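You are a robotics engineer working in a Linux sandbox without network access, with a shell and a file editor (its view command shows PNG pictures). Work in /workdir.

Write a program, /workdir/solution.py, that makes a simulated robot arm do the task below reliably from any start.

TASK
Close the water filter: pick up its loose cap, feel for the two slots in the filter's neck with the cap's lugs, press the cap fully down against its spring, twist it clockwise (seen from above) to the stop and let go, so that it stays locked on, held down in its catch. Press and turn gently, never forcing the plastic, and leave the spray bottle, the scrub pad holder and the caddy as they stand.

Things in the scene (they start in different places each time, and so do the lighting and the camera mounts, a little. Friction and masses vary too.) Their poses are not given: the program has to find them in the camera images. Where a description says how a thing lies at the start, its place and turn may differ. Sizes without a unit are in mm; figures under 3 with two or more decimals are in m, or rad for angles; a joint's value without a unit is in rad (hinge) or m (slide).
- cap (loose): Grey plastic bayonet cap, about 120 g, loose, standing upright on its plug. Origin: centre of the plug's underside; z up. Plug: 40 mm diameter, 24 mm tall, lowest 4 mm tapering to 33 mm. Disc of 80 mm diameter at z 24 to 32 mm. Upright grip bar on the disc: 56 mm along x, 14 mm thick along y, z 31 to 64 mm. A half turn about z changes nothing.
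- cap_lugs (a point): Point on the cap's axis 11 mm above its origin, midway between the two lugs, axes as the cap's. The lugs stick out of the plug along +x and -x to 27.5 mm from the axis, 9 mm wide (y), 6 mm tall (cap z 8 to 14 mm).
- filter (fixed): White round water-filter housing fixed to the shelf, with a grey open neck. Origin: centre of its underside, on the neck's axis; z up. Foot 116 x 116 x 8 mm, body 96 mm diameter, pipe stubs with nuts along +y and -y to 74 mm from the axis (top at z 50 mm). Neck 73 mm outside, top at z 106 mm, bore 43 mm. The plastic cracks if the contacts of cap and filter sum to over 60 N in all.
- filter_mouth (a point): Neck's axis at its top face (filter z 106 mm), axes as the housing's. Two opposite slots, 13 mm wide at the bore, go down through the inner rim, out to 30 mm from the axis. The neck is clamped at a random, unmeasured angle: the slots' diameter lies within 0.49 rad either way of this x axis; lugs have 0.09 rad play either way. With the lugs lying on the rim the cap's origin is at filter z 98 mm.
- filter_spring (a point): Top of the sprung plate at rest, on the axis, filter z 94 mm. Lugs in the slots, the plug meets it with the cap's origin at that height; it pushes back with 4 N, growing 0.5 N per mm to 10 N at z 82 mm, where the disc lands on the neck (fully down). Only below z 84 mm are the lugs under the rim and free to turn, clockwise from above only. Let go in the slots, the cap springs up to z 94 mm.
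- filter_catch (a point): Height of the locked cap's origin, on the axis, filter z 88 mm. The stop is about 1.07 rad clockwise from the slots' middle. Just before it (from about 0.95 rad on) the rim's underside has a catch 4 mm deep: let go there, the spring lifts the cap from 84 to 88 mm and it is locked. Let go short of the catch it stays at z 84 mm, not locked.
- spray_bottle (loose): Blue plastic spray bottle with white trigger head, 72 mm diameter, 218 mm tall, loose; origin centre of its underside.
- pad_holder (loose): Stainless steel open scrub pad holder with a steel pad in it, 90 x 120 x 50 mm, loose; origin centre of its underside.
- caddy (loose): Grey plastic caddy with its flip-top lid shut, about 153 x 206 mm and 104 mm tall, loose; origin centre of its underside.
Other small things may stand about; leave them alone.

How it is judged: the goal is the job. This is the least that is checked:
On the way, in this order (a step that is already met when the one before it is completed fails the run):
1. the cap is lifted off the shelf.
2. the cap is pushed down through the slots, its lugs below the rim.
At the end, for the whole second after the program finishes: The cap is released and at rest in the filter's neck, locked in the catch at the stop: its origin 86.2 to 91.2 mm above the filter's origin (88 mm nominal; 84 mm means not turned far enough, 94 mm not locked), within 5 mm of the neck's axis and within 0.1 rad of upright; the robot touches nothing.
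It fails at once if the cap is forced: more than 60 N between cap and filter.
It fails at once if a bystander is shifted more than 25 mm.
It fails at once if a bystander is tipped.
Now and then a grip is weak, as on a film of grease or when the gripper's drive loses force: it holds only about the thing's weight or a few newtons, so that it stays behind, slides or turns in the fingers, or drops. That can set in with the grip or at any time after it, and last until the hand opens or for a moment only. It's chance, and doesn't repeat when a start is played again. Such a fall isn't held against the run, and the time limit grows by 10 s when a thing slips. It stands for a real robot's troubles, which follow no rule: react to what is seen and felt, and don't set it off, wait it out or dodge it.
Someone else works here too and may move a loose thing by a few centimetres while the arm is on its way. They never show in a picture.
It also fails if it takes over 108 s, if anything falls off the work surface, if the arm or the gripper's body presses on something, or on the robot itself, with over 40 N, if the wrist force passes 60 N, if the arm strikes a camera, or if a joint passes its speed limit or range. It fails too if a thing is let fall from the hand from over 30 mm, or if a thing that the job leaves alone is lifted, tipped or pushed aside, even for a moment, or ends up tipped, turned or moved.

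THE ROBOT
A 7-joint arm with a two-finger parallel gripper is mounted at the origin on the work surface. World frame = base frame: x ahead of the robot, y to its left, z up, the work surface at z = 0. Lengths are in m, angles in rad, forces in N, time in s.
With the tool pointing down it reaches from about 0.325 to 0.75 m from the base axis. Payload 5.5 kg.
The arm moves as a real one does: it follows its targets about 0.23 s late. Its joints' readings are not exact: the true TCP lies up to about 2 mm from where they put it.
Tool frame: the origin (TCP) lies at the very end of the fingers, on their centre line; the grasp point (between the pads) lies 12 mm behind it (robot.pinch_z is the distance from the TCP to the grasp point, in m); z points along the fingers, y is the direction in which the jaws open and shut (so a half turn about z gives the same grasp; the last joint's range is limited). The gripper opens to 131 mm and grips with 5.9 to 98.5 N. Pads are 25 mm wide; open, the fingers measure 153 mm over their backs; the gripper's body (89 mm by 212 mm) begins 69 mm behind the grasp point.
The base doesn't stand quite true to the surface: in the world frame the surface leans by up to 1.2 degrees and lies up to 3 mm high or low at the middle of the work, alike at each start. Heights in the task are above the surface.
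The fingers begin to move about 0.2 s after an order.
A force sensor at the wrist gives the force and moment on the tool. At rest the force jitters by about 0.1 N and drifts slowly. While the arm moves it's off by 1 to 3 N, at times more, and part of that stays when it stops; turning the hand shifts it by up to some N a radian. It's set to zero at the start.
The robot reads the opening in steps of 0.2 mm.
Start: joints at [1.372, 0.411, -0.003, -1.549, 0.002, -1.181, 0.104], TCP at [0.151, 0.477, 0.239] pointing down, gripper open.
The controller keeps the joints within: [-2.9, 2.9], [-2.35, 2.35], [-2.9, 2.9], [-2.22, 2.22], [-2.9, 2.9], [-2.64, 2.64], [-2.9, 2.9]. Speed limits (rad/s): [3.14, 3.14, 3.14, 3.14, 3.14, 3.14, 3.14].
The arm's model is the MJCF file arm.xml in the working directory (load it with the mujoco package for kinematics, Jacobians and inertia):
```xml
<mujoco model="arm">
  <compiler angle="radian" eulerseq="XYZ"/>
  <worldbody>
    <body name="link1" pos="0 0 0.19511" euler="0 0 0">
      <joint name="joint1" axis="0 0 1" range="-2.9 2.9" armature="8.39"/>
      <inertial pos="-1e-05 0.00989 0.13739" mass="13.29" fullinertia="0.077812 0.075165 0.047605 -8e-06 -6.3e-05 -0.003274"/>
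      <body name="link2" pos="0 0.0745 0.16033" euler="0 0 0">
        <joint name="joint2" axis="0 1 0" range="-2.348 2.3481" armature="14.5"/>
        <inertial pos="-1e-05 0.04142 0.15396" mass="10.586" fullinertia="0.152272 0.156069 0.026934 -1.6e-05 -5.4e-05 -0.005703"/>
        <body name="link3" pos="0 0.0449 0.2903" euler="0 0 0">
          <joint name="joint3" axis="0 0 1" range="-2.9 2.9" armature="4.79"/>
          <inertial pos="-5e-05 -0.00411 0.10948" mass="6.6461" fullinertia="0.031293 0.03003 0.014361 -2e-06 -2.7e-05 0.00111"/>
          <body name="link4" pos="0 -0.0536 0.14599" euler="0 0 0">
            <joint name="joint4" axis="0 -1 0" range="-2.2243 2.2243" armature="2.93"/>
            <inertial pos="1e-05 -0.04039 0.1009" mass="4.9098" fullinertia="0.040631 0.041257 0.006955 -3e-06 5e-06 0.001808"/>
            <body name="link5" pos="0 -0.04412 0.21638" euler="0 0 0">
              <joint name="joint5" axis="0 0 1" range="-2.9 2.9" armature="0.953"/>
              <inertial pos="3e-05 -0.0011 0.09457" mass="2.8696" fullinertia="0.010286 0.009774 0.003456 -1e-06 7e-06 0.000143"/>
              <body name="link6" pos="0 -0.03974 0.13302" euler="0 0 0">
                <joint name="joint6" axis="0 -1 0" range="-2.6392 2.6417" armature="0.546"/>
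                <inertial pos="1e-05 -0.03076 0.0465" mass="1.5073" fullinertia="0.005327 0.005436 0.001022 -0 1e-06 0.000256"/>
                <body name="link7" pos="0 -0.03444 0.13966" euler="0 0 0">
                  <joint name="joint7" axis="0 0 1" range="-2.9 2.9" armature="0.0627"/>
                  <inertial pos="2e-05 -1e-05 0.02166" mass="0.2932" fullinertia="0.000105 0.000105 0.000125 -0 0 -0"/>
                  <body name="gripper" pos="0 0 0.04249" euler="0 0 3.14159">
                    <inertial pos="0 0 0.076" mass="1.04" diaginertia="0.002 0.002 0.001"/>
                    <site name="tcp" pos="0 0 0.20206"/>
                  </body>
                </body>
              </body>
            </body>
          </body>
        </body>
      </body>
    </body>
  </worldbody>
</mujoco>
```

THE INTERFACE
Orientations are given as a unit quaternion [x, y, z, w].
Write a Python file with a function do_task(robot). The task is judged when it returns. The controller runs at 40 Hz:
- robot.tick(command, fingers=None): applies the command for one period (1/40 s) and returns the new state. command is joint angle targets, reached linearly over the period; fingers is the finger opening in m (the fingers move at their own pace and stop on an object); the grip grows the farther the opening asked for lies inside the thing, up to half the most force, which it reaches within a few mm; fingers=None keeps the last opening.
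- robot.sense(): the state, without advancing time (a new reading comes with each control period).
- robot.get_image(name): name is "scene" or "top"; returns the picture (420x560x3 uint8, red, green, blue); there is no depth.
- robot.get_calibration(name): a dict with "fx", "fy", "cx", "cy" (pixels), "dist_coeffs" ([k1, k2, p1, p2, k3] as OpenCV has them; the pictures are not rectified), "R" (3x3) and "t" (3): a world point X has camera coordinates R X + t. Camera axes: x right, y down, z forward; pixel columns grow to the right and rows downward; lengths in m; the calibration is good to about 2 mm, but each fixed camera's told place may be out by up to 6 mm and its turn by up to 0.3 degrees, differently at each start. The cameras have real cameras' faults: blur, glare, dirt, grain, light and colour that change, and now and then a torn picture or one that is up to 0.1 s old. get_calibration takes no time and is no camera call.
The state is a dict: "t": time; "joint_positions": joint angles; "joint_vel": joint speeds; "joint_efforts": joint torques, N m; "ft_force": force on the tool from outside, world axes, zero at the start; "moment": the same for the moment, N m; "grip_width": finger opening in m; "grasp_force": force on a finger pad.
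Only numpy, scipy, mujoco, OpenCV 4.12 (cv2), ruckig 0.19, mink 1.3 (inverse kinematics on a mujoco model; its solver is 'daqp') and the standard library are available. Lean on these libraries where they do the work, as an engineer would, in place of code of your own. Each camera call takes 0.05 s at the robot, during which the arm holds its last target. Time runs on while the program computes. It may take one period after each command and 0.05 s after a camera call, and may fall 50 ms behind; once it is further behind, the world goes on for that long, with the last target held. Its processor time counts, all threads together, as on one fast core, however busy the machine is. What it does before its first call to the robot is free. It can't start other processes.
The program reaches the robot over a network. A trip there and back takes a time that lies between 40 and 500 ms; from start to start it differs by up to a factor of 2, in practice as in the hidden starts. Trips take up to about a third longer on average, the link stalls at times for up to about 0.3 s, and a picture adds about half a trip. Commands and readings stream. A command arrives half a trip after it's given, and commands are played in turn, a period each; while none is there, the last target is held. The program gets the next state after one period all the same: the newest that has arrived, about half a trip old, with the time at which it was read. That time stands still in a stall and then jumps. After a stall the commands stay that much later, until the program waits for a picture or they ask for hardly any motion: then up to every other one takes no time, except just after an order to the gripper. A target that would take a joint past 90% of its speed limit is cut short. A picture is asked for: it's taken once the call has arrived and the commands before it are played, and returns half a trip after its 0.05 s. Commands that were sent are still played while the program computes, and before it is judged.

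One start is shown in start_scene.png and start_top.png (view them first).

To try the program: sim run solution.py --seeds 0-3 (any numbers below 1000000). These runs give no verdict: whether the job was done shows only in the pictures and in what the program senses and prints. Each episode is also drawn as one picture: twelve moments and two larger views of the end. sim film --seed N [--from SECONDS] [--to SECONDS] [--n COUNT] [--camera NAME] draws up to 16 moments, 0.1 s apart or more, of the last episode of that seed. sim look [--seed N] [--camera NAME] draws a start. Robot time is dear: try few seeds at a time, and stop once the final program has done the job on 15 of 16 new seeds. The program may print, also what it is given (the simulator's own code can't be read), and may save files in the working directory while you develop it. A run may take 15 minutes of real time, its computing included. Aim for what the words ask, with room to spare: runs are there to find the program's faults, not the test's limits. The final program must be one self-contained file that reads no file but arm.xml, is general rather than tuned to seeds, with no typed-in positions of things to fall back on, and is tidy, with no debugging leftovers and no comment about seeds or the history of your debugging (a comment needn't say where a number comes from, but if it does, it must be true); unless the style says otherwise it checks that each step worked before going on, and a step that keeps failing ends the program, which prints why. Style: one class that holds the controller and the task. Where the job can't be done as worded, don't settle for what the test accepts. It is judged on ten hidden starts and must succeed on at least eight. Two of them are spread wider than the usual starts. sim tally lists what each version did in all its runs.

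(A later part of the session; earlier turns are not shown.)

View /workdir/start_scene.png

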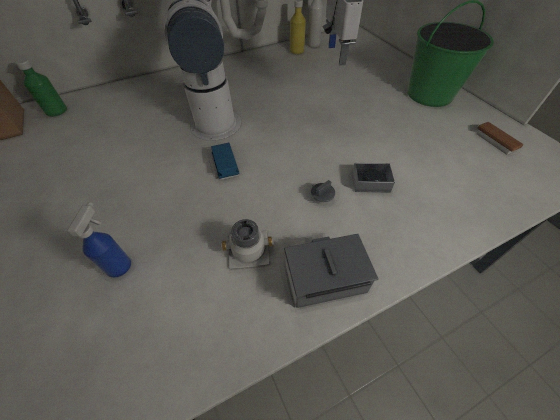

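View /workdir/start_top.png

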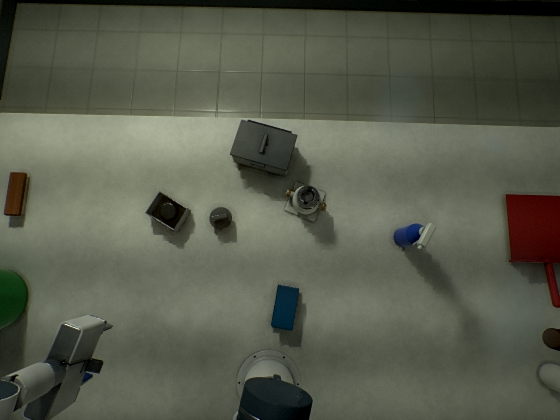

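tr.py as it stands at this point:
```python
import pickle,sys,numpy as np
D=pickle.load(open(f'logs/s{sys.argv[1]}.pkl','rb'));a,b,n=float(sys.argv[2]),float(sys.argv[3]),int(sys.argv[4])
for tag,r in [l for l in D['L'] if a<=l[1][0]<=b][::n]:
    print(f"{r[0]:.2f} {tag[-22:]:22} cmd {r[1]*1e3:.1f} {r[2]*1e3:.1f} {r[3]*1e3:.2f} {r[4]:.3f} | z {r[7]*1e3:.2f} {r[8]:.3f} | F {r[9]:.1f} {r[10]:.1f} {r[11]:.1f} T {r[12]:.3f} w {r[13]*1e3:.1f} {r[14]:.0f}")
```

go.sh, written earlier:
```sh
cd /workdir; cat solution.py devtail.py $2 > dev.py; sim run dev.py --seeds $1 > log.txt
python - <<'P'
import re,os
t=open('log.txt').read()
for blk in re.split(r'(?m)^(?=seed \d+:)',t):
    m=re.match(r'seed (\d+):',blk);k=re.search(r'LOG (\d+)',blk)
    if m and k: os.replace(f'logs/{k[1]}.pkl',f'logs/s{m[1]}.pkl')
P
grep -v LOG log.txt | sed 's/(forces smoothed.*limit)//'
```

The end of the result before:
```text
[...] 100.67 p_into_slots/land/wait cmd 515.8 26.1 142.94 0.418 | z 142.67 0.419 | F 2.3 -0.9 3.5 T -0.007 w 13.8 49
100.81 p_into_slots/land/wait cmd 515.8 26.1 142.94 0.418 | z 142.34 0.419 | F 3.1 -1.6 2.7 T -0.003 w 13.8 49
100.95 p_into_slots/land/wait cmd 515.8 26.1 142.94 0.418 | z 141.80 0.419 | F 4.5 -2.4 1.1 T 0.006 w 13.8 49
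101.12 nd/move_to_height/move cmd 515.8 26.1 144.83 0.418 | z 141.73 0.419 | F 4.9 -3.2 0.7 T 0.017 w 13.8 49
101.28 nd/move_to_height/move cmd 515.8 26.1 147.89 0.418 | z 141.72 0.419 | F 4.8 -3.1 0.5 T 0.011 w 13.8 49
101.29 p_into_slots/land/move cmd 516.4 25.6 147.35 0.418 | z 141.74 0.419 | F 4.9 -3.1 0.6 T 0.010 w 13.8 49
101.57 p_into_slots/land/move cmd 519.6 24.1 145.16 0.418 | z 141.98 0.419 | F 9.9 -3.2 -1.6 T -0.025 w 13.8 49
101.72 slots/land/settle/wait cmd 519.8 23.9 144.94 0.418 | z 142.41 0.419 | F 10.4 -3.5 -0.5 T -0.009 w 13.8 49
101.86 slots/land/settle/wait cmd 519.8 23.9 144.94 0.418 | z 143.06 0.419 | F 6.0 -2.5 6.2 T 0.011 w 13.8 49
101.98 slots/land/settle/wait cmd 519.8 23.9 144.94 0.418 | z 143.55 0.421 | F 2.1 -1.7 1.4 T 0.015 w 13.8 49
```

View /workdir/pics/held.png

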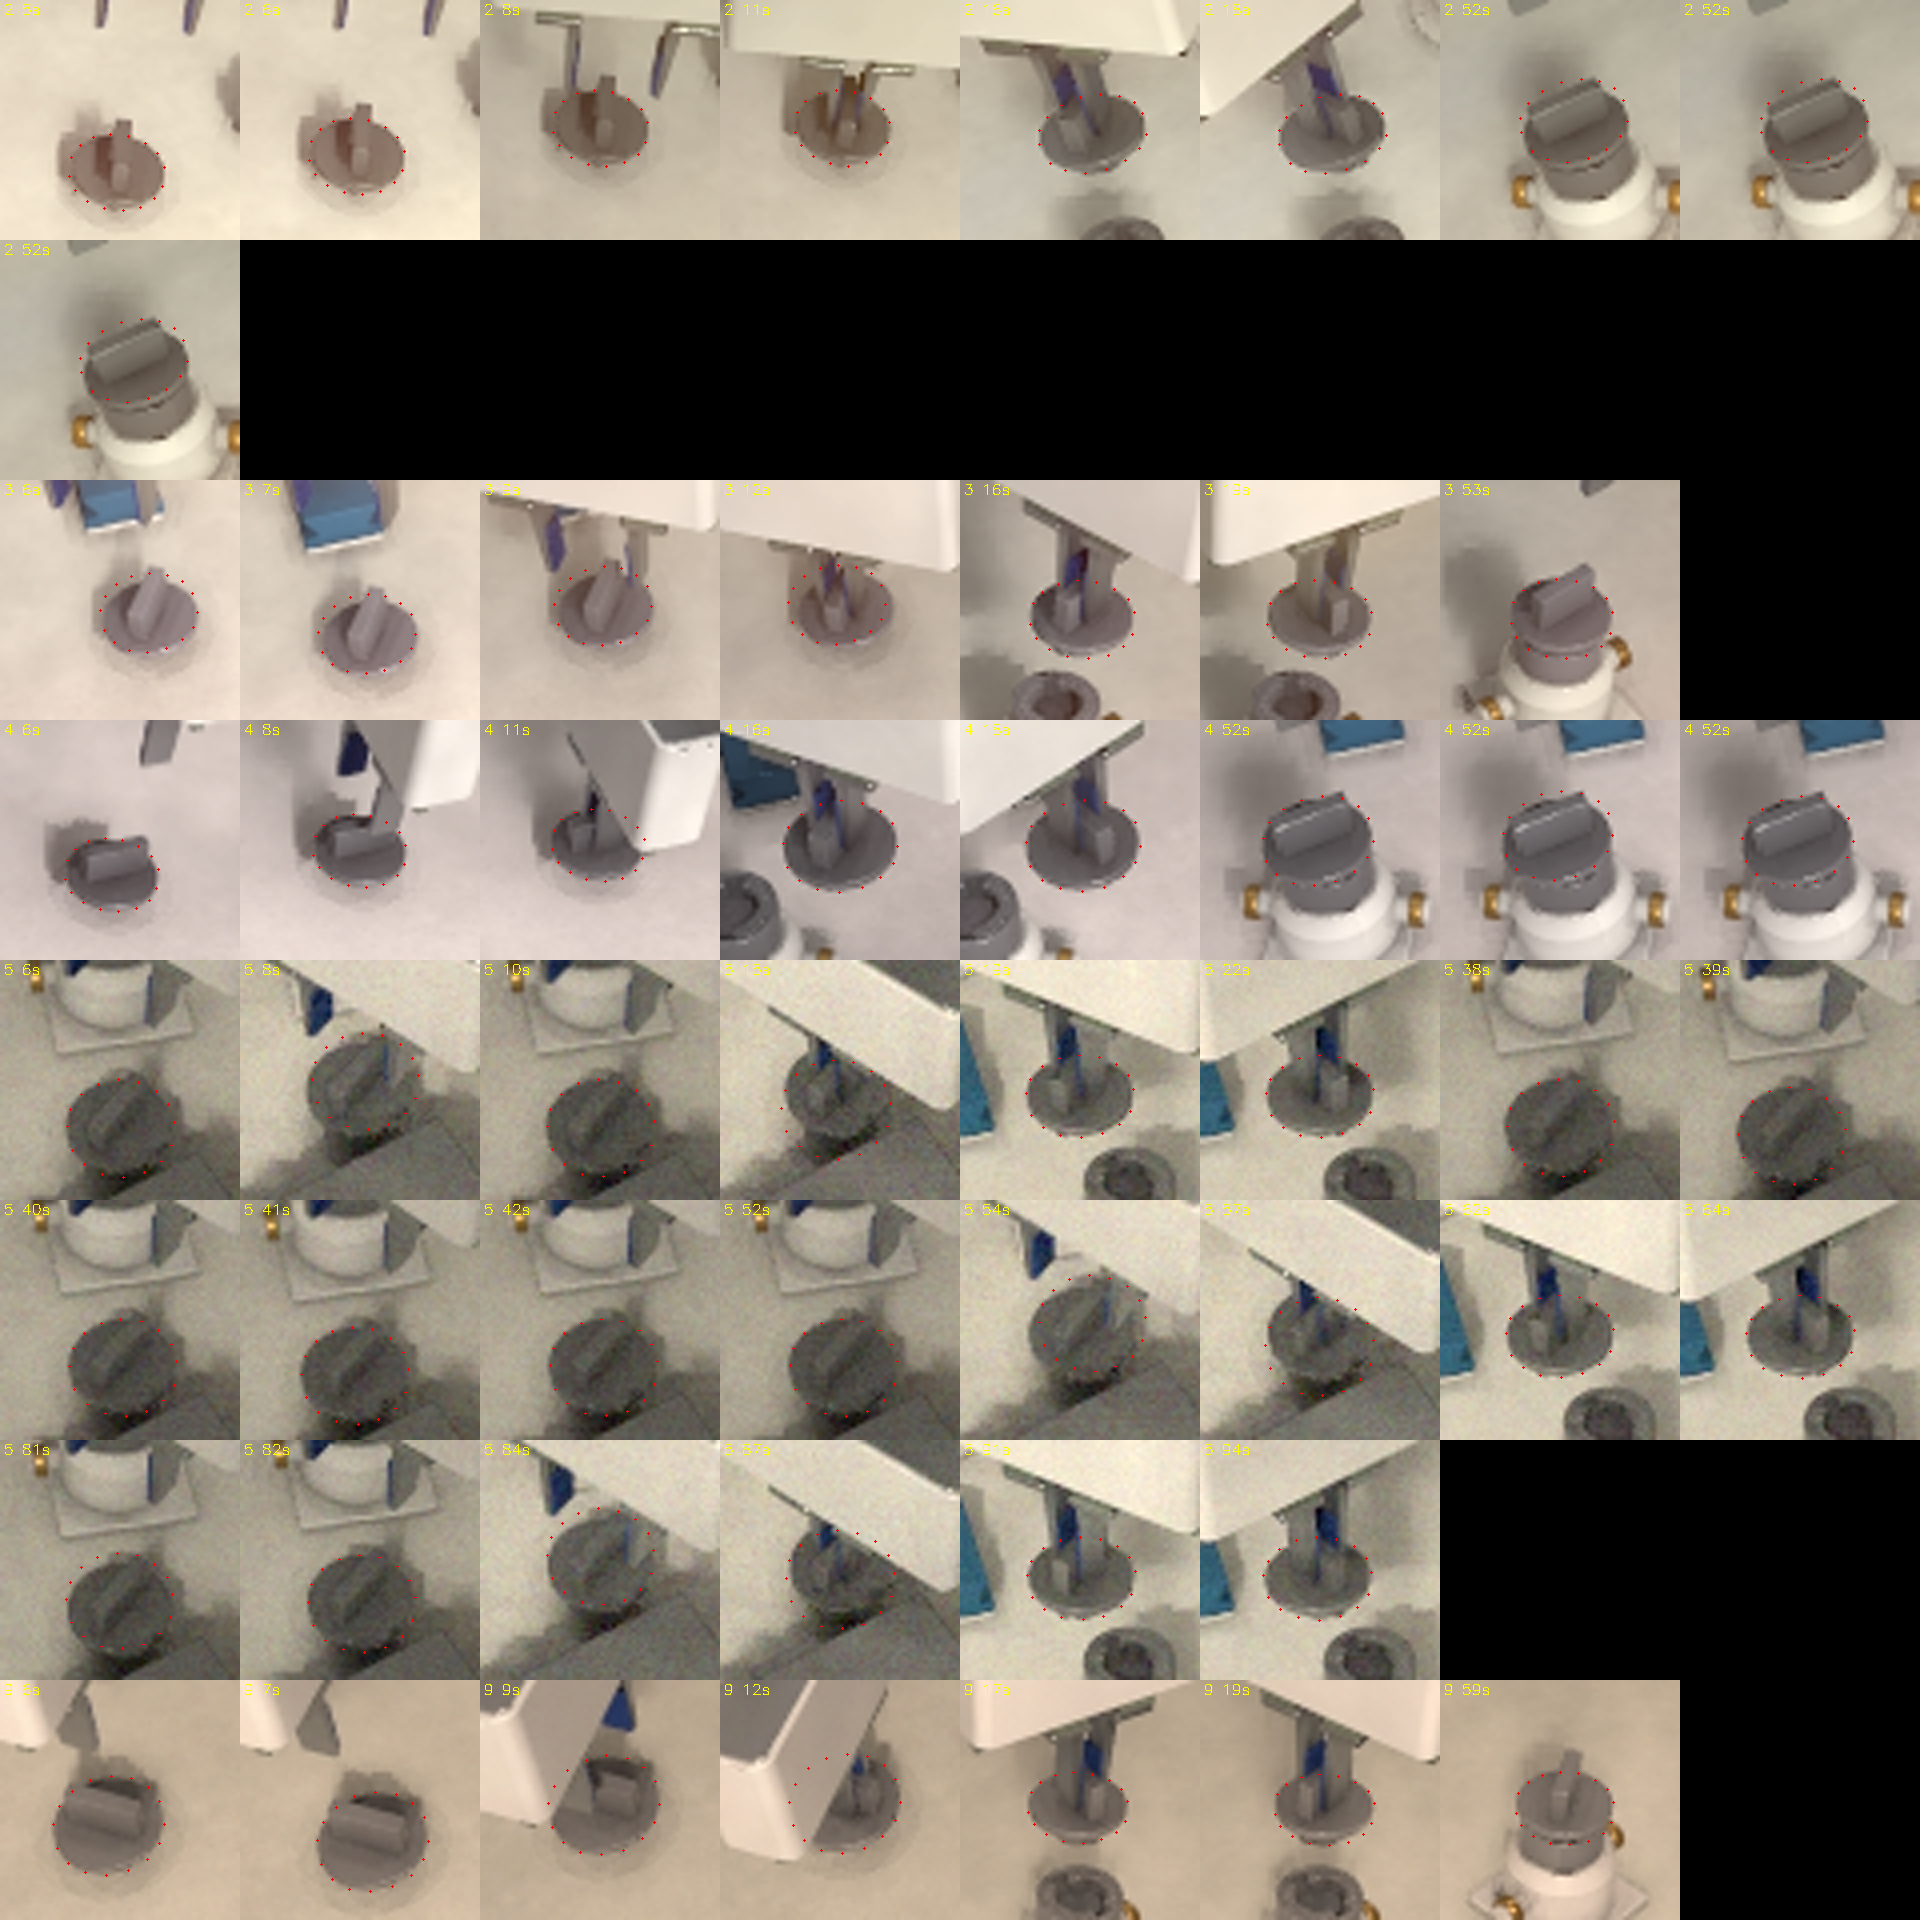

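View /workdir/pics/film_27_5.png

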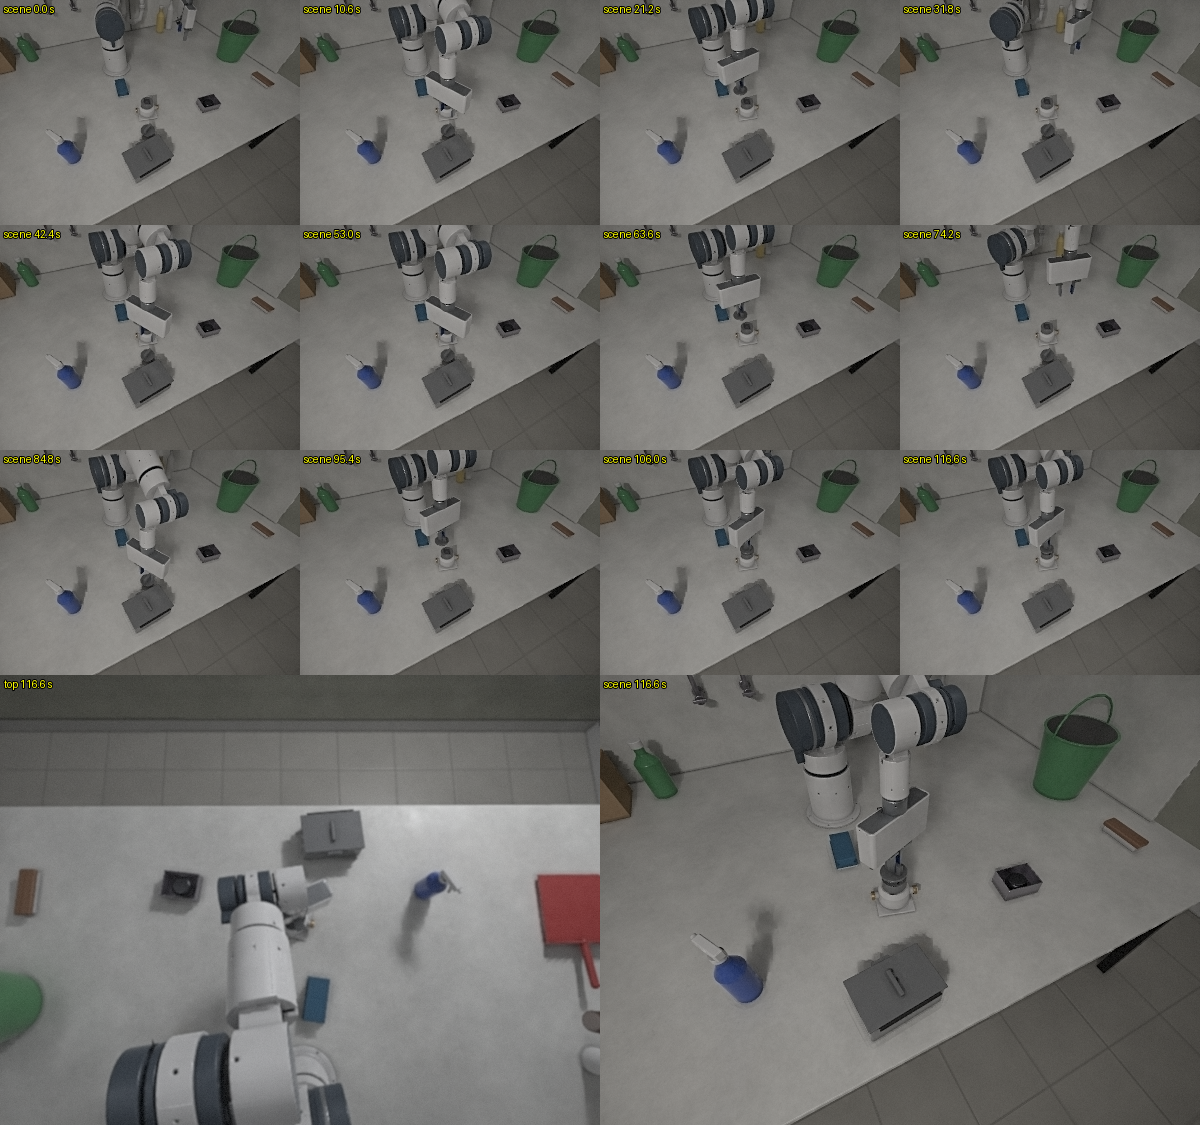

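```bash
cd /workdir; python tr.py 5 24.5 31 12 | cut -c1-200; python tr.py 7 10 13 5; cat > x1.py <<'E'
def _run(s):
    s.survey();s.pick();s.move(s.pick_pose+.004*Z,speed=.1);s.settle();s.tare();s.wait(.6,LOOSE);print(s.state['grasp_force'])
    s.move(s.pick_pose-.0025*Z,speed=.002);s.wait(1);s.open_fingers();s.move_to_height(.1)
Dev.run=_run
E
bash go.sh 0 x1.py; python tr.py 0 16 22 8
```

```text
24.51 to_slots/put_back/move cmd 653.3 -37.5 69.43 -1.090 | z 125.06 -1.088 | F -0.8 -0.1 -1.4 T -0.009 w 13.8 49
24.80 s/put_back/settle/wait cmd 653.3 -37.5 66.00 -1.090 | z 83.53 -1.089 | F -0.2 0.7 -1.3 T -0.028 w 13.8 49
25.07 s/put_back/settle/wait cmd 653.3 -37.5 66.00 -1.090 | z 68.19 -1.089 | F -0.1 0.6 -0.7 T -0.030 w 13.8 49
25.38 to_slots/put_back/move cmd 653.3 -37.5 65.72 -1.090 | z 66.58 -1.090 | F -0.2 0.3 -0.1 T 0.008 w 13.8 49
25.69 to_slots/put_back/move cmd 653.3 -37.5 61.29 -1.090 | z 66.10 -1.090 | F -0.2 0.5 0.2 T 0.010 w 13.8 49
25.99 to_slots/put_back/move cmd 653.3 -37.5 56.79 -1.090 | z 63.11 -1.091 | F -0.1 0.1 0.1 T 0.001 w 14.0 7
26.31 to_slots/put_back/move cmd 653.3 -37.5 52.29 -1.090 | z 58.67 -1.091 | F -0.4 0.2 -0.1 T 0.009 w 14.0 7
26.60 to_slots/put_back/move cmd 653.3 -37.5 47.79 -1.090 | z 54.27 -1.091 | F -0.0 0.6 0.1 T 0.012 w 14.0 7
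26.90 to_slots/put_back/move cmd 653.3 -37.5 43.29 -1.090 | z 49.77 -1.091 | F -0.3 0.7 0.3 T 0.020 w 14.0 7
27.20 to_slots/put_back/move cmd 653.3 -37.5 38.79 -1.090 | z 45.30 -1.091 | F -0.2 0.3 0.2 T -0.002 w 14.0 7
27.45 s/put_back/settle/wait cmd 653.3 -37.5 36.00 -1.090 | z 41.52 -1.090 | F -0.1 0.4 0.1 T 0.004 w 14.0 7
27.80 s/put_back/settle/wait cmd 653.3 -37.5 36.00 -1.090 | z 36.92 -1.090 | F -0.4 0.2 -0.1 T 0.005 w 14.0 7
28.07 ng_cap_into_slots/wait cmd 653.3 -37.5 36.00 -1.090 | z 36.22 -1.090 | F -0.6 0.0 0.1 T 0.017 w 14.0 7
28.39 ng_cap_into_slots/wait cmd 653.3 -37.5 36.00 -1.090 | z 36.24 -1.090 | F -0.2 0.3 1.3 T 0.008 w 54.2 0
28.71 ts/move_to_height/move cmd 653.3 -37.5 52.70 -1.090 | z 36.24 -1.090 | F -0.6 0.2 1.7 T 0.016 w 62.0 0
28.99 ts/move_to_height/move cmd 653.3 -37.5 109.93 -1.090 | z 38.02 -1.090 | F -0.8 0.1 -0.6 T 0.014 w 62.0 0
29.29 ts/move_to_height/move cmd 653.3 -37.5 169.93 -1.090 | z 86.83 -1.089 | F -0.5 0.6 1.0 T 0.009 w 62.0 0
29.59 ts/move_to_height/move cmd 653.3 -37.5 226.04 -1.090 | z 142.06 -1.088 | F 0.2 -0.0 1.9 T 0.019 w 62.0 0
29.90 ts/move_to_height/move cmd 653.3 -37.5 240.00 -1.090 | z 202.49 -1.087 | F -1.2 0.0 1.9 T 0.004 w 62.0 0
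30.19 ng_cap_into_slots/move cmd 636.6 -20.8 239.09 -0.989 | z 234.81 -1.087 | F 0.0 0.1 1.7 T -0.008 w 62.0 0
30.48 ng_cap_into_slots/move cmd 564.8 52.0 238.09 -0.630 | z 239.53 -1.057 | F 0.3 -1.0 2.3 T -0.010 w 62.0 0
30.80 ng_cap_into_slots/move cmd 478.1 142.0 237.08 -0.248 | z 240.31 -0.780 | F 0.5 0.4 3.2 T 0.007 w 62.0 0
10.01 ick/close_fingers/wait cmd 529.0 -16.4 36.00 -1.176 | z 36.04 -1.175 | F 0.0 0.2 0.3 T -0.002 w 55.6 0
10.14 ick/close_fingers/wait cmd 529.0 -16.4 36.00 -1.176 | z 35.97 -1.175 | F -0.1 0.2 0.3 T 0.002 w 27.2 0
10.27 ick/close_fingers/wait cmd 529.0 -16.4 36.00 -1.176 | z 35.96 -1.175 | F 0.2 0.6 0.9 T -0.005 w 13.8 49
10.38 ick/close_fingers/wait cmd 529.0 -16.4 36.00 -1.176 | z 35.96 -1.176 | F -0.3 -0.1 -1.0 T -0.005 w 13.8 49
10.82 ck/move_to_height/move cmd 529.0 -16.4 36.67 -1.176 | z 36.01 -1.176 | F -0.2 0.3 -0.4 T -0.002 w 14.0 5
10.94 ck/move_to_height/move cmd 529.0 -16.4 43.51 -1.176 | z 35.99 -1.176 | F -0.0 0.3 -0.3 T 0.001 w 14.0 5
11.07 ck/move_to_height/move cmd 529.0 -16.4 60.83 -1.176 | z 35.99 -1.176 | F -0.2 0.4 -0.4 T -0.001 w 14.0 5
11.19 ck/move_to_height/move cmd 529.0 -16.4 84.93 -1.176 | z 36.02 -1.176 | F 0.4 0.5 -0.4 T -0.001 w 14.0 5
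11.31 ck/move_to_height/move cmd 529.0 -16.4 109.93 -1.176 | z 39.75 -1.176 | F -0.8 -0.6 -1.7 T -0.001 w 14.0 5
11.37 ck/move_to_height/move cmd 529.0 -16.4 134.92 -1.176 | z 46.37 -1.176 | F -1.3 0.5 -2.4 T -0.001 w 14.0 5
11.37 ck/move_to_height/move cmd 529.0 -16.4 157.68 -1.176 | z 46.37 -1.176 | F -1.3 0.5 -2.4 T -0.001 w 14.0 5
11.69 e_to_height/move/brake cmd 529.0 -16.4 171.38 -1.176 | z 98.62 -1.175 | F -0.2 0.1 1.2 T -0.003 w 10.0 0
11.82 ng_cap_into_slots/wait cmd 529.0 -16.4 173.23 -1.176 | z 105.84 -1.175 | F 0.1 -0.3 -0.9 T 0.000 w 10.0 0
11.93 ng_cap_into_slots/wait cmd 529.0 -16.4 173.23 -1.176 | z 115.14 -1.175 | F 0.3 -0.2 -0.8 T 0.003 w 10.0 0
12.07 ng_cap_into_slots/wait cmd 529.0 -16.4 173.23 -1.176 | z 137.89 -1.175 | F 0.1 0.5 -0.8 T -0.004 w 10.0 0
12.18 ng_cap_into_slots/wait cmd 529.0 -16.4 173.23 -1.176 | z 154.40 -1.175 | F -0.4 0.2 0.4 T -0.007 w 10.0 0
12.31 ng_cap_into_slots/wait cmd 529.0 -16.4 173.23 -1.176 | z 166.65 -1.175 | F 0.1 0.0 0.3 T -0.003 w 10.0 0
12.40 ts/move_to_height/move cmd 529.0 -16.4 173.32 -1.176 | z 169.79 -1.174 | F -0.5 0.2 0.1 T 0.002 w 13.8 0
12.57 ts/move_to_height/move cmd 529.0 -16.4 176.81 -1.176 | z 171.82 -1.176 | F -0.2 0.1 -0.3 T -0.003 w 48.8 0
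12.68 ts/move_to_height/move cmd 529.0 -16.4 189.73 -1.176 | z 172.45 -1.176 | F 0.3 0.7 -0.1 T 0.004 w 60.6 0
12.82 ts/move_to_height/move cmd 529.0 -16.4 209.31 -1.176 | z 172.92 -1.177 | F 0.3 0.5 0.0 T 0.006 w 61.9 0
12.94 ts/move_to_height/move cmd 529.0 -16.4 227.86 -1.176 | z 173.18 -1.177 | F 0.1 0.6 -0.1 T 0.001 w 62.0 0
seed 0: ran (22.57 s, 0.47 s of it while the program computed)
  peaks : {'wrist_N': 15.41, 'joint_speed': 0.21}
  printed:
    5.6 hover (array([0.0002, 0.0002, 0.    ]), np.float64(0.0))
    7.6 low (array([-0.0006, -0.0006,  0.    ]), np.float64(0.0))
    10.6 sight [-6.9355  3.2927] 0.65
    7.383352741599083
seed 0 drawn, picture: /workdir/pics/film_28_0.png
1 run
16.01 main/do_task/_run/move cmd 592.9 239.1 38.69 0.048 | z 39.55 0.048 | F -0.1 0.5 0.2 T 0.001 w 14.0 7
16.22 main/do_task/_run/move cmd 592.9 239.1 38.29 0.048 | z 39.13 0.048 | F 0.1 0.3 0.1 T 0.001 w 14.0 7
16.40 main/do_task/_run/move cmd 592.9 239.1 37.89 0.048 | z 38.79 0.048 | F -0.4 0.1 0.2 T 0.008 w 14.0 7
16.62 main/do_task/_run/move cmd 592.9 239.1 37.49 0.048 | z 38.34 0.048 | F -0.0 0.4 0.0 T 0.000 w 14.0 7
16.80 main/do_task/_run/move cmd 592.9 239.1 37.09 0.048 | z 38.03 0.048 | F 0.1 0.4 0.0 T 0.001 w 14.0 7
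17.02 main/do_task/_run/move cmd 592.9 239.1 36.69 0.048 | z 37.54 0.048 | F 0.0 0.1 0.1 T -0.005 w 14.0 7
17.21 main/do_task/_run/move cmd 592.9 239.1 36.29 0.048 | z 37.16 0.048 | F 0.2 0.2 0.1 T -0.003 w 14.0 7
17.41 main/do_task/_run/move cmd 592.9 239.1 35.89 0.048 | z 36.76 0.048 | F 0.2 -0.0 -0.1 T 0.004 w 14.0 7
17.61 main/do_task/_run/move cmd 592.9 239.1 35.49 0.048 | z 36.38 0.048 | F -0.1 0.0 -0.3 T -0.002 w 14.0 7
17.82 main/do_task/_run/move cmd 592.9 239.1 35.09 0.048 | z 36.05 0.048 | F -0.2 0.2 0.9 T 0.004 w 14.0 7
18.00 main/do_task/_run/move cmd 592.9 239.1 34.69 0.048 | z 36.03 0.048 | F -1.3 0.2 4.5 T 0.007 w 14.0 7
18.23 main/do_task/_run/move cmd 592.9 239.1 34.29 0.048 | z 36.03 0.048 | F -2.5 -0.2 9.8 T 0.012 w 14.0 7
18.38 main/do_task/_run/move cmd 592.9 239.1 33.89 0.048 | z 36.00 0.048 | F -3.6 -0.1 12.5 T 0.023 w 14.0 7
18.62 main/do_task/_run/move cmd 592.9 239.1 33.51 0.048 | z 35.97 0.048 | F -3.8 -0.2 15.4 T 0.020 w 14.0 7
18.81 main/do_task/_run/wait cmd 592.9 239.1 33.50 0.048 | z 35.75 0.048 | F -3.8 -0.2 15.8 T 0.028 w 14.0 7
19.02 main/do_task/_run/wait cmd 592.9 239.1 33.50 0.048 | z 35.33 0.048 | F -2.9 -0.8 15.7 T 0.020 w 14.0 7
19.23 main/do_task/_run/wait cmd 592.9 239.1 33.50 0.048 | z 35.31 0.048 | F -2.9 -0.7 16.3 T 0.021 w 14.0 7
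19.43 main/do_task/_run/wait cmd 592.9 239.1 33.50 0.048 | z 35.31 0.048 | F -3.0 -0.7 16.3 T 0.022 w 14.0 7
19.60 main/do_task/_run/wait cmd 592.9 239.1 33.50 0.048 | z 35.30 0.048 | F -2.9 -0.6 16.4 T 0.020 w 14.0 7
19.80 _run/open_fingers/wait cmd 592.9 239.1 33.50 0.048 | z 35.30 0.048 | F -3.0 -0.4 16.5 T 0.021 w 14.0 7
20.02 _run/open_fingers/wait cmd 592.9 239.1 33.50 0.048 | z 35.29 0.048 | F -3.0 -0.5 16.4 T 0.018 w 14.0 7
20.20 _run/open_fingers/wait cmd 592.9 239.1 33.50 0.048 | z 33.24 0.048 | F 0.3 0.1 1.6 T -0.000 w 36.0 0
20.43 un/move_to_height/move cmd 592.9 239.1 37.07 0.048 | z 33.19 0.048 | F 0.2 0.0 1.3 T -0.004 w 40.0 0
20.62 un/move_to_height/move cmd 592.9 239.1 61.41 0.048 | z 33.16 0.048 | F 0.5 0.1 1.2 T -0.002 w 40.0 0
20.80 un/move_to_height/move cmd 592.9 239.1 90.88 0.048 | z 33.20 0.048 | F 0.3 0.1 1.4 T 0.000 w 40.0 0
21.02 un/move_to_height/move cmd 592.9 239.1 99.95 0.048 | z 52.43 0.048 | F -0.1 -0.2 1.0 T 0.001 w 40.0 0
```

```bash
cd /workdir; python - <<'E'
import pickle,numpy as np
for s in(5,7):
  L=pickle.load(open(f'logs/s{s}.pkl','rb'))['L'];p=None
  for tag,r in L:
    k=(round(r[13]*1e3,1),round(r[14]))
    if k!=p and r[13]<.0145 and r[0]>(84 if s==5 else 0) :print(s,round(r[0],2),tag[-30:],k,round(r[7]*1e3),r[9:12].round(1))
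    p=k
E
python tr.py 5 86.5 90 3; sim tally | tail -12
```

```text
5 86.88 _slots/pick/close_fingers/wait (np.float64(14.0), 2) 36 [-0.5 -0.5  0.5]
5 86.91 _slots/pick/close_fingers/wait (np.float64(13.8), 49) 36 [ 0.3 -0.2  0.2]
5 88.6 /bring_cap_into_slots/aim/move (np.float64(13.8), 28) 138 [ 0.9 -0.8 -1.6]
5 88.62 /bring_cap_into_slots/aim/move (np.float64(14.0), 19) 141 [ 1.1 -0.5 -1.8]
5 88.64 /bring_cap_into_slots/aim/move (np.float64(14.0), 15) 145 [ 0.2  0.  -1.8]
5 88.67 /bring_cap_into_slots/aim/move (np.float64(14.0), 14) 148 [-0.4 -0.1 -1.7]
5 88.69 /bring_cap_into_slots/aim/move (np.float64(14.0), 13) 152 [-0.3  0.1 -1.8]
5 88.72 /bring_cap_into_slots/aim/move (np.float64(13.8), 49) 155 [ 0.2 -0.4 -2. ]
7 10.22 _slots/pick/close_fingers/wait (np.float64(14.0), 3) 36 [ 0.2  0.3 -0.4]
7 10.24 _slots/pick/close_fingers/wait (np.float64(13.8), 49) 36 [0.3 0.6 0.2]
7 10.74 slots/pick/move_to_height/move (np.float64(14.0), 5) 36 [-0.1  0.  -0.6]
7 11.64 slots/pick/move_to_height/move (np.float64(10.0), 0) 93 [-0.7  0.6 -0.2]
7 12.37 sist/bring_cap_into_slots/wait (np.float64(10.4), 0) 169 [-0.1  0.3  0.4]
7 12.39 sist/bring_cap_into_slots/wait (np.float64(12.7), 0) 170 [-0.4  0.3  0.2]
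7 12.4 into_slots/move_to_height/move (np.float64(13.8), 0) 170 [-0.5  0.3  0.1]
7 26.09 _slots/pick/close_fingers/wait (np.float64(13.8), 49) 36 [-0.1  0.3  1.5]
86.52 ick/close_fingers/wait cmd 656.0 -40.4 36.00 -1.087 | z 36.18 -1.087 | F 0.6 -0.1 -0.2 T -0.022 w 62.2 0
86.59 ick/close_fingers/wait cmd 656.0 -40.4 36.00 -1.087 | z 36.11 -1.087 | F 0.5 -0.1 -0.1 T -0.025 w 62.2 0
86.67 ick/close_fingers/wait cmd 656.0 -40.4 36.00 -1.087 | z 36.07 -1.087 | F 0.6 0.0 -0.1 T -0.029 w 57.1 0
86.72 ick/close_fingers/wait cmd 656.0 -40.4 36.00 -1.087 | z 36.07 -1.087 | F 0.6 0.0 -0.1 T -0.026 w 47.7 0
86.78 ick/close_fingers/wait cmd 656.0 -40.4 36.00 -1.087 | z 36.04 -1.087 | F 0.5 -0.1 -0.2 T -0.026 w 33.0 0
86.88 ick/close_fingers/wait cmd 656.0 -40.4 36.00 -1.087 | z 36.00 -1.087 | F -0.5 -0.5 0.5 T -0.021 w 14.0 2
86.96 ick/close_fingers/wait cmd 656.0 -40.4 36.00 -1.087 | z 35.99 -1.087 | F 0.5 -0.3 -0.5 T -0.026 w 13.8 49
87.03 ick/close_fingers/wait cmd 656.0 -40.4 36.00 -1.087 | z 35.98 -1.087 | F 0.7 -0.1 -0.2 T -0.030 w 13.8 49
87.39 ck/move_to_height/move cmd 656.0 -40.4 36.01 -1.087 | z 35.99 -1.087 | F 0.7 -0.1 -0.3 T -0.031 w 13.8 49
87.48 ck/move_to_height/move cmd 656.0 -40.4 36.67 -1.087 | z 35.99 -1.087 | F 0.7 -0.1 -0.2 T -0.031 w 13.8 49
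87.54 ck/move_to_height/move cmd 656.0 -40.4 39.57 -1.087 | z 35.99 -1.087 | F 0.7 -0.1 -0.2 T -0.028 w 13.8 49
87.65 ck/move_to_height/move cmd 656.0 -40.4 46.14 -1.087 | z 35.99 -1.087 | F 0.8 -0.2 -0.3 T -0.033 w 13.8 49
87.71 ck/move_to_height/move cmd 656.0 -40.4 56.59 -1.087 | z 35.99 -1.087 | F 0.6 -0.2 -0.2 T -0.033 w 13.8 49
87.80 ck/move_to_height/move cmd 656.0 -40.4 70.08 -1.087 | z 35.97 -1.087 | F 0.6 -0.1 -0.2 T -0.026 w 13.8 49
87.88 ck/move_to_height/move cmd 656.0 -40.4 84.93 -1.087 | z 35.99 -1.087 | F 0.7 -0.1 -0.3 T -0.028 w 13.8 49
87.94 ck/move_to_height/move cmd 656.0 -40.4 99.93 -1.087 | z 35.97 -1.087 | F 1.6 -0.4 -0.8 T -0.029 w 13.8 49
88.03 ck/move_to_height/move cmd 656.0 -40.4 114.93 -1.087 | z 38.24 -1.087 | F -1.0 -1.3 -4.0 T -0.014 w 13.8 49
88.10 ck/move_to_height/move cmd 656.0 -40.4 129.93 -1.087 | z 46.45 -1.087 | F -1.1 -0.1 -4.9 T -0.012 w 13.8 49
88.18 ck/move_to_height/move cmd 656.0 -40.4 144.65 -1.087 | z 62.03 -1.087 | F 0.3 -0.0 -3.7 T -0.021 w 13.8 49
88.24 ck/move_to_height/move cmd 656.0 -40.4 157.68 -1.087 | z 73.67 -1.086 | F -0.9 -0.1 -2.8 T -0.015 w 13.8 49
88.25 ck/move_to_height/move cmd 656.0 -40.4 167.42 -1.087 | z 75.28 -1.086 | F -0.5 -0.6 -1.8 T -0.019 w 13.8 49
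88.40 ck/move_to_height/move cmd 656.0 -40.4 173.23 -1.087 | z 103.67 -1.086 | F 0.6 1.0 -1.1 T -0.014 w 13.8 49
88.45 ck/move_to_height/move cmd 656.0 -40.4 175.58 -1.087 | z 113.36 -1.086 | F 0.2 1.0 -0.8 T -0.002 w 13.8 49
88.53 ck/move_to_height/move cmd 656.0 -40.4 176.00 -1.087 | z 127.12 -1.085 | F 0.3 0.3 -0.4 T -0.020 w 13.8 49
88.62 ap_into_slots/aim/move cmd 655.9 -40.3 176.00 -1.086 | z 140.86 -1.085 | F 1.1 -0.5 -1.8 T -0.016 w 14.0 19
88.67 ap_into_slots/aim/move cmd 654.7 -39.1 176.00 -1.081 | z 149.45 -1.085 | F -0.6 -0.1 -1.6 T -0.014 w 14.0 14
88.78 ap_into_slots/aim/move cmd 650.7 -36.3 176.00 -1.074 | z 161.89 -1.085 | F 0.3 -0.5 -1.6 T -0.017 w 13.8 49
88.85 ap_into_slots/aim/move cmd 642.8 -33.0 176.00 -1.066 | z 168.11 -1.084 | F 0.6 0.1 -1.0 T -0.029 w 13.8 49
88.92 ap_into_slots/aim/move cmd 631.0 -29.8 176.00 -1.059 | z 171.40 -1.084 | F 0.6 -0.1 -1.2 T -0.014 w 13.8 49
88.99 ap_into_slots/aim/move cmd 615.2 -26.5 176.00 -1.052 | z 172.76 -1.084 | F 0.6 -0.1 -1.6 T -0.017 w 13.8 49
89.08 ap_into_slots/aim/move cmd 595.8 -23.3 176.00 -1.045 | z 174.79 -1.083 | F 1.9 0.2 -2.2 T -0.014 w 13.8 49
89.15 ap_into_slots/aim/move cmd 574.0 -20.0 176.00 -1.037 | z 175.95 -1.080 | F 1.3 -0.4 -1.0 T -0.017 w 13.8 49
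89.21 ap_into_slots/aim/move cmd 551.6 -16.8 176.00 -1.030 | z 175.54 -1.076 | F 1.5 -0.7 -1.8 T -0.022 w 13.8 49
89.31 ap_into_slots/aim/move cmd 530.2 -13.5 176.00 -1.023 | z 175.86 -1.066 | F 1.2 0.7 -1.9 T -0.022 w 13.8 49
89.38 ap_into_slots/aim/move cmd 511.5 -10.3 176.00 -1.016 | z 176.29 -1.059 | F 1.4 0.7 -2.4 T -0.021 w 13.8 49
89.46 ap_into_slots/aim/move cmd 496.7 -7.0 176.00 -1.008 | z 176.91 -1.052 | F 1.6 0.3 -2.2 T -0.014 w 13.8 49
89.53 ap_into_slots/aim/move cmd 485.7 -3.8 176.00 -1.001 | z 177.59 -1.046 | F 0.7 -0.8 -3.1 T -0.020 w 13.8 49
89.60 ap_into_slots/aim/move cmd 478.8 -0.6 176.00 -0.994 | z 178.38 -1.039 | F -1.1 -0.4 -0.9 T -0.004 w 13.8 49
89.67 ap_into_slots/aim/move cmd 475.5 2.0 176.00 -0.986 | z 179.06 -1.031 | F 0.4 -0.6 -0.9 T -0.028 w 13.8 49
89.76 ap_into_slots/aim/move cmd 474.7 2.8 176.00 -0.982 | z 179.63 -1.022 | F 0.1 -0.3 -2.0 T -0.013 w 13.8 49
89.83 _slots/aim/settle/wait cmd 474.7 2.9 176.00 -0.982 | z 179.89 -1.015 | F 0.0 0.4 -1.3 T -0.017 w 13.8 49
89.91 _slots/aim/settle/wait cmd 474.7 2.9 176.00 -0.982 | z 180.03 -1.006 | F -1.0 -0.2 -1.1 T -0.013 w 13.8 49
89.98 _slots/aim/settle/wait cmd 474.7 2.9 176.00 -0.982 | z 180.04 -0.998 | F -0.7 0.2 -1.5 T -0.016 w 13.8 49
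version 1, grab.py: 1 runs, on seeds 0; peak wrist force 0 N, highest fall 0 mm, largest shift of a thing to be left alone 0 mm
version 2, grab.py: 11 runs, on seeds 1-11; peak wrist force 0 N, highest fall 0 mm, largest shift of a thing to be left alone 0 mm
version 3, e1.py: 1 runs, on seeds 0; peak wrist force 50 N, highest fall 0 mm, largest shift of a thing to be left alone 0 mm
version 4, e2.py: 1 runs, on seeds 0; peak wrist force 17 N, highest fall 0 mm, largest shift of a thing to be left alone 0 mm
version 5, dev.py: 1 runs, on seeds 0; peak wrist force 3 N, highest fall 0 mm, largest shift of a thing to be left alone 0 mm
version 6, dev.py: 1 runs, on seeds 0; peak wrist force 18 N, highest fall 0 mm, largest shift of a thing to be left alone 0 mm
version 7, e3.py: 1 runs, on seeds 0; peak wrist force 13 N, highest fall 0 mm, largest shift of a thing to be left alone 0 mm
version 8, dev.py: 2 runs, on seeds 0-1; peak wrist force 17 N, highest fall 0 mm, largest shift of a thing to be left alone 0 mm
version 9, dev.py: 8 runs, on seeds 2-9; peak wrist force 32 N, highest fall 0 mm, largest shift of a thing to be left alone 0 mm
version 10, dev.py: 1 runs, on seeds 0; peak wrist force 15 N, highest fall 0 mm, largest shift of a thing to be left alone 0 mm
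The program as it stands hasn't run.
```

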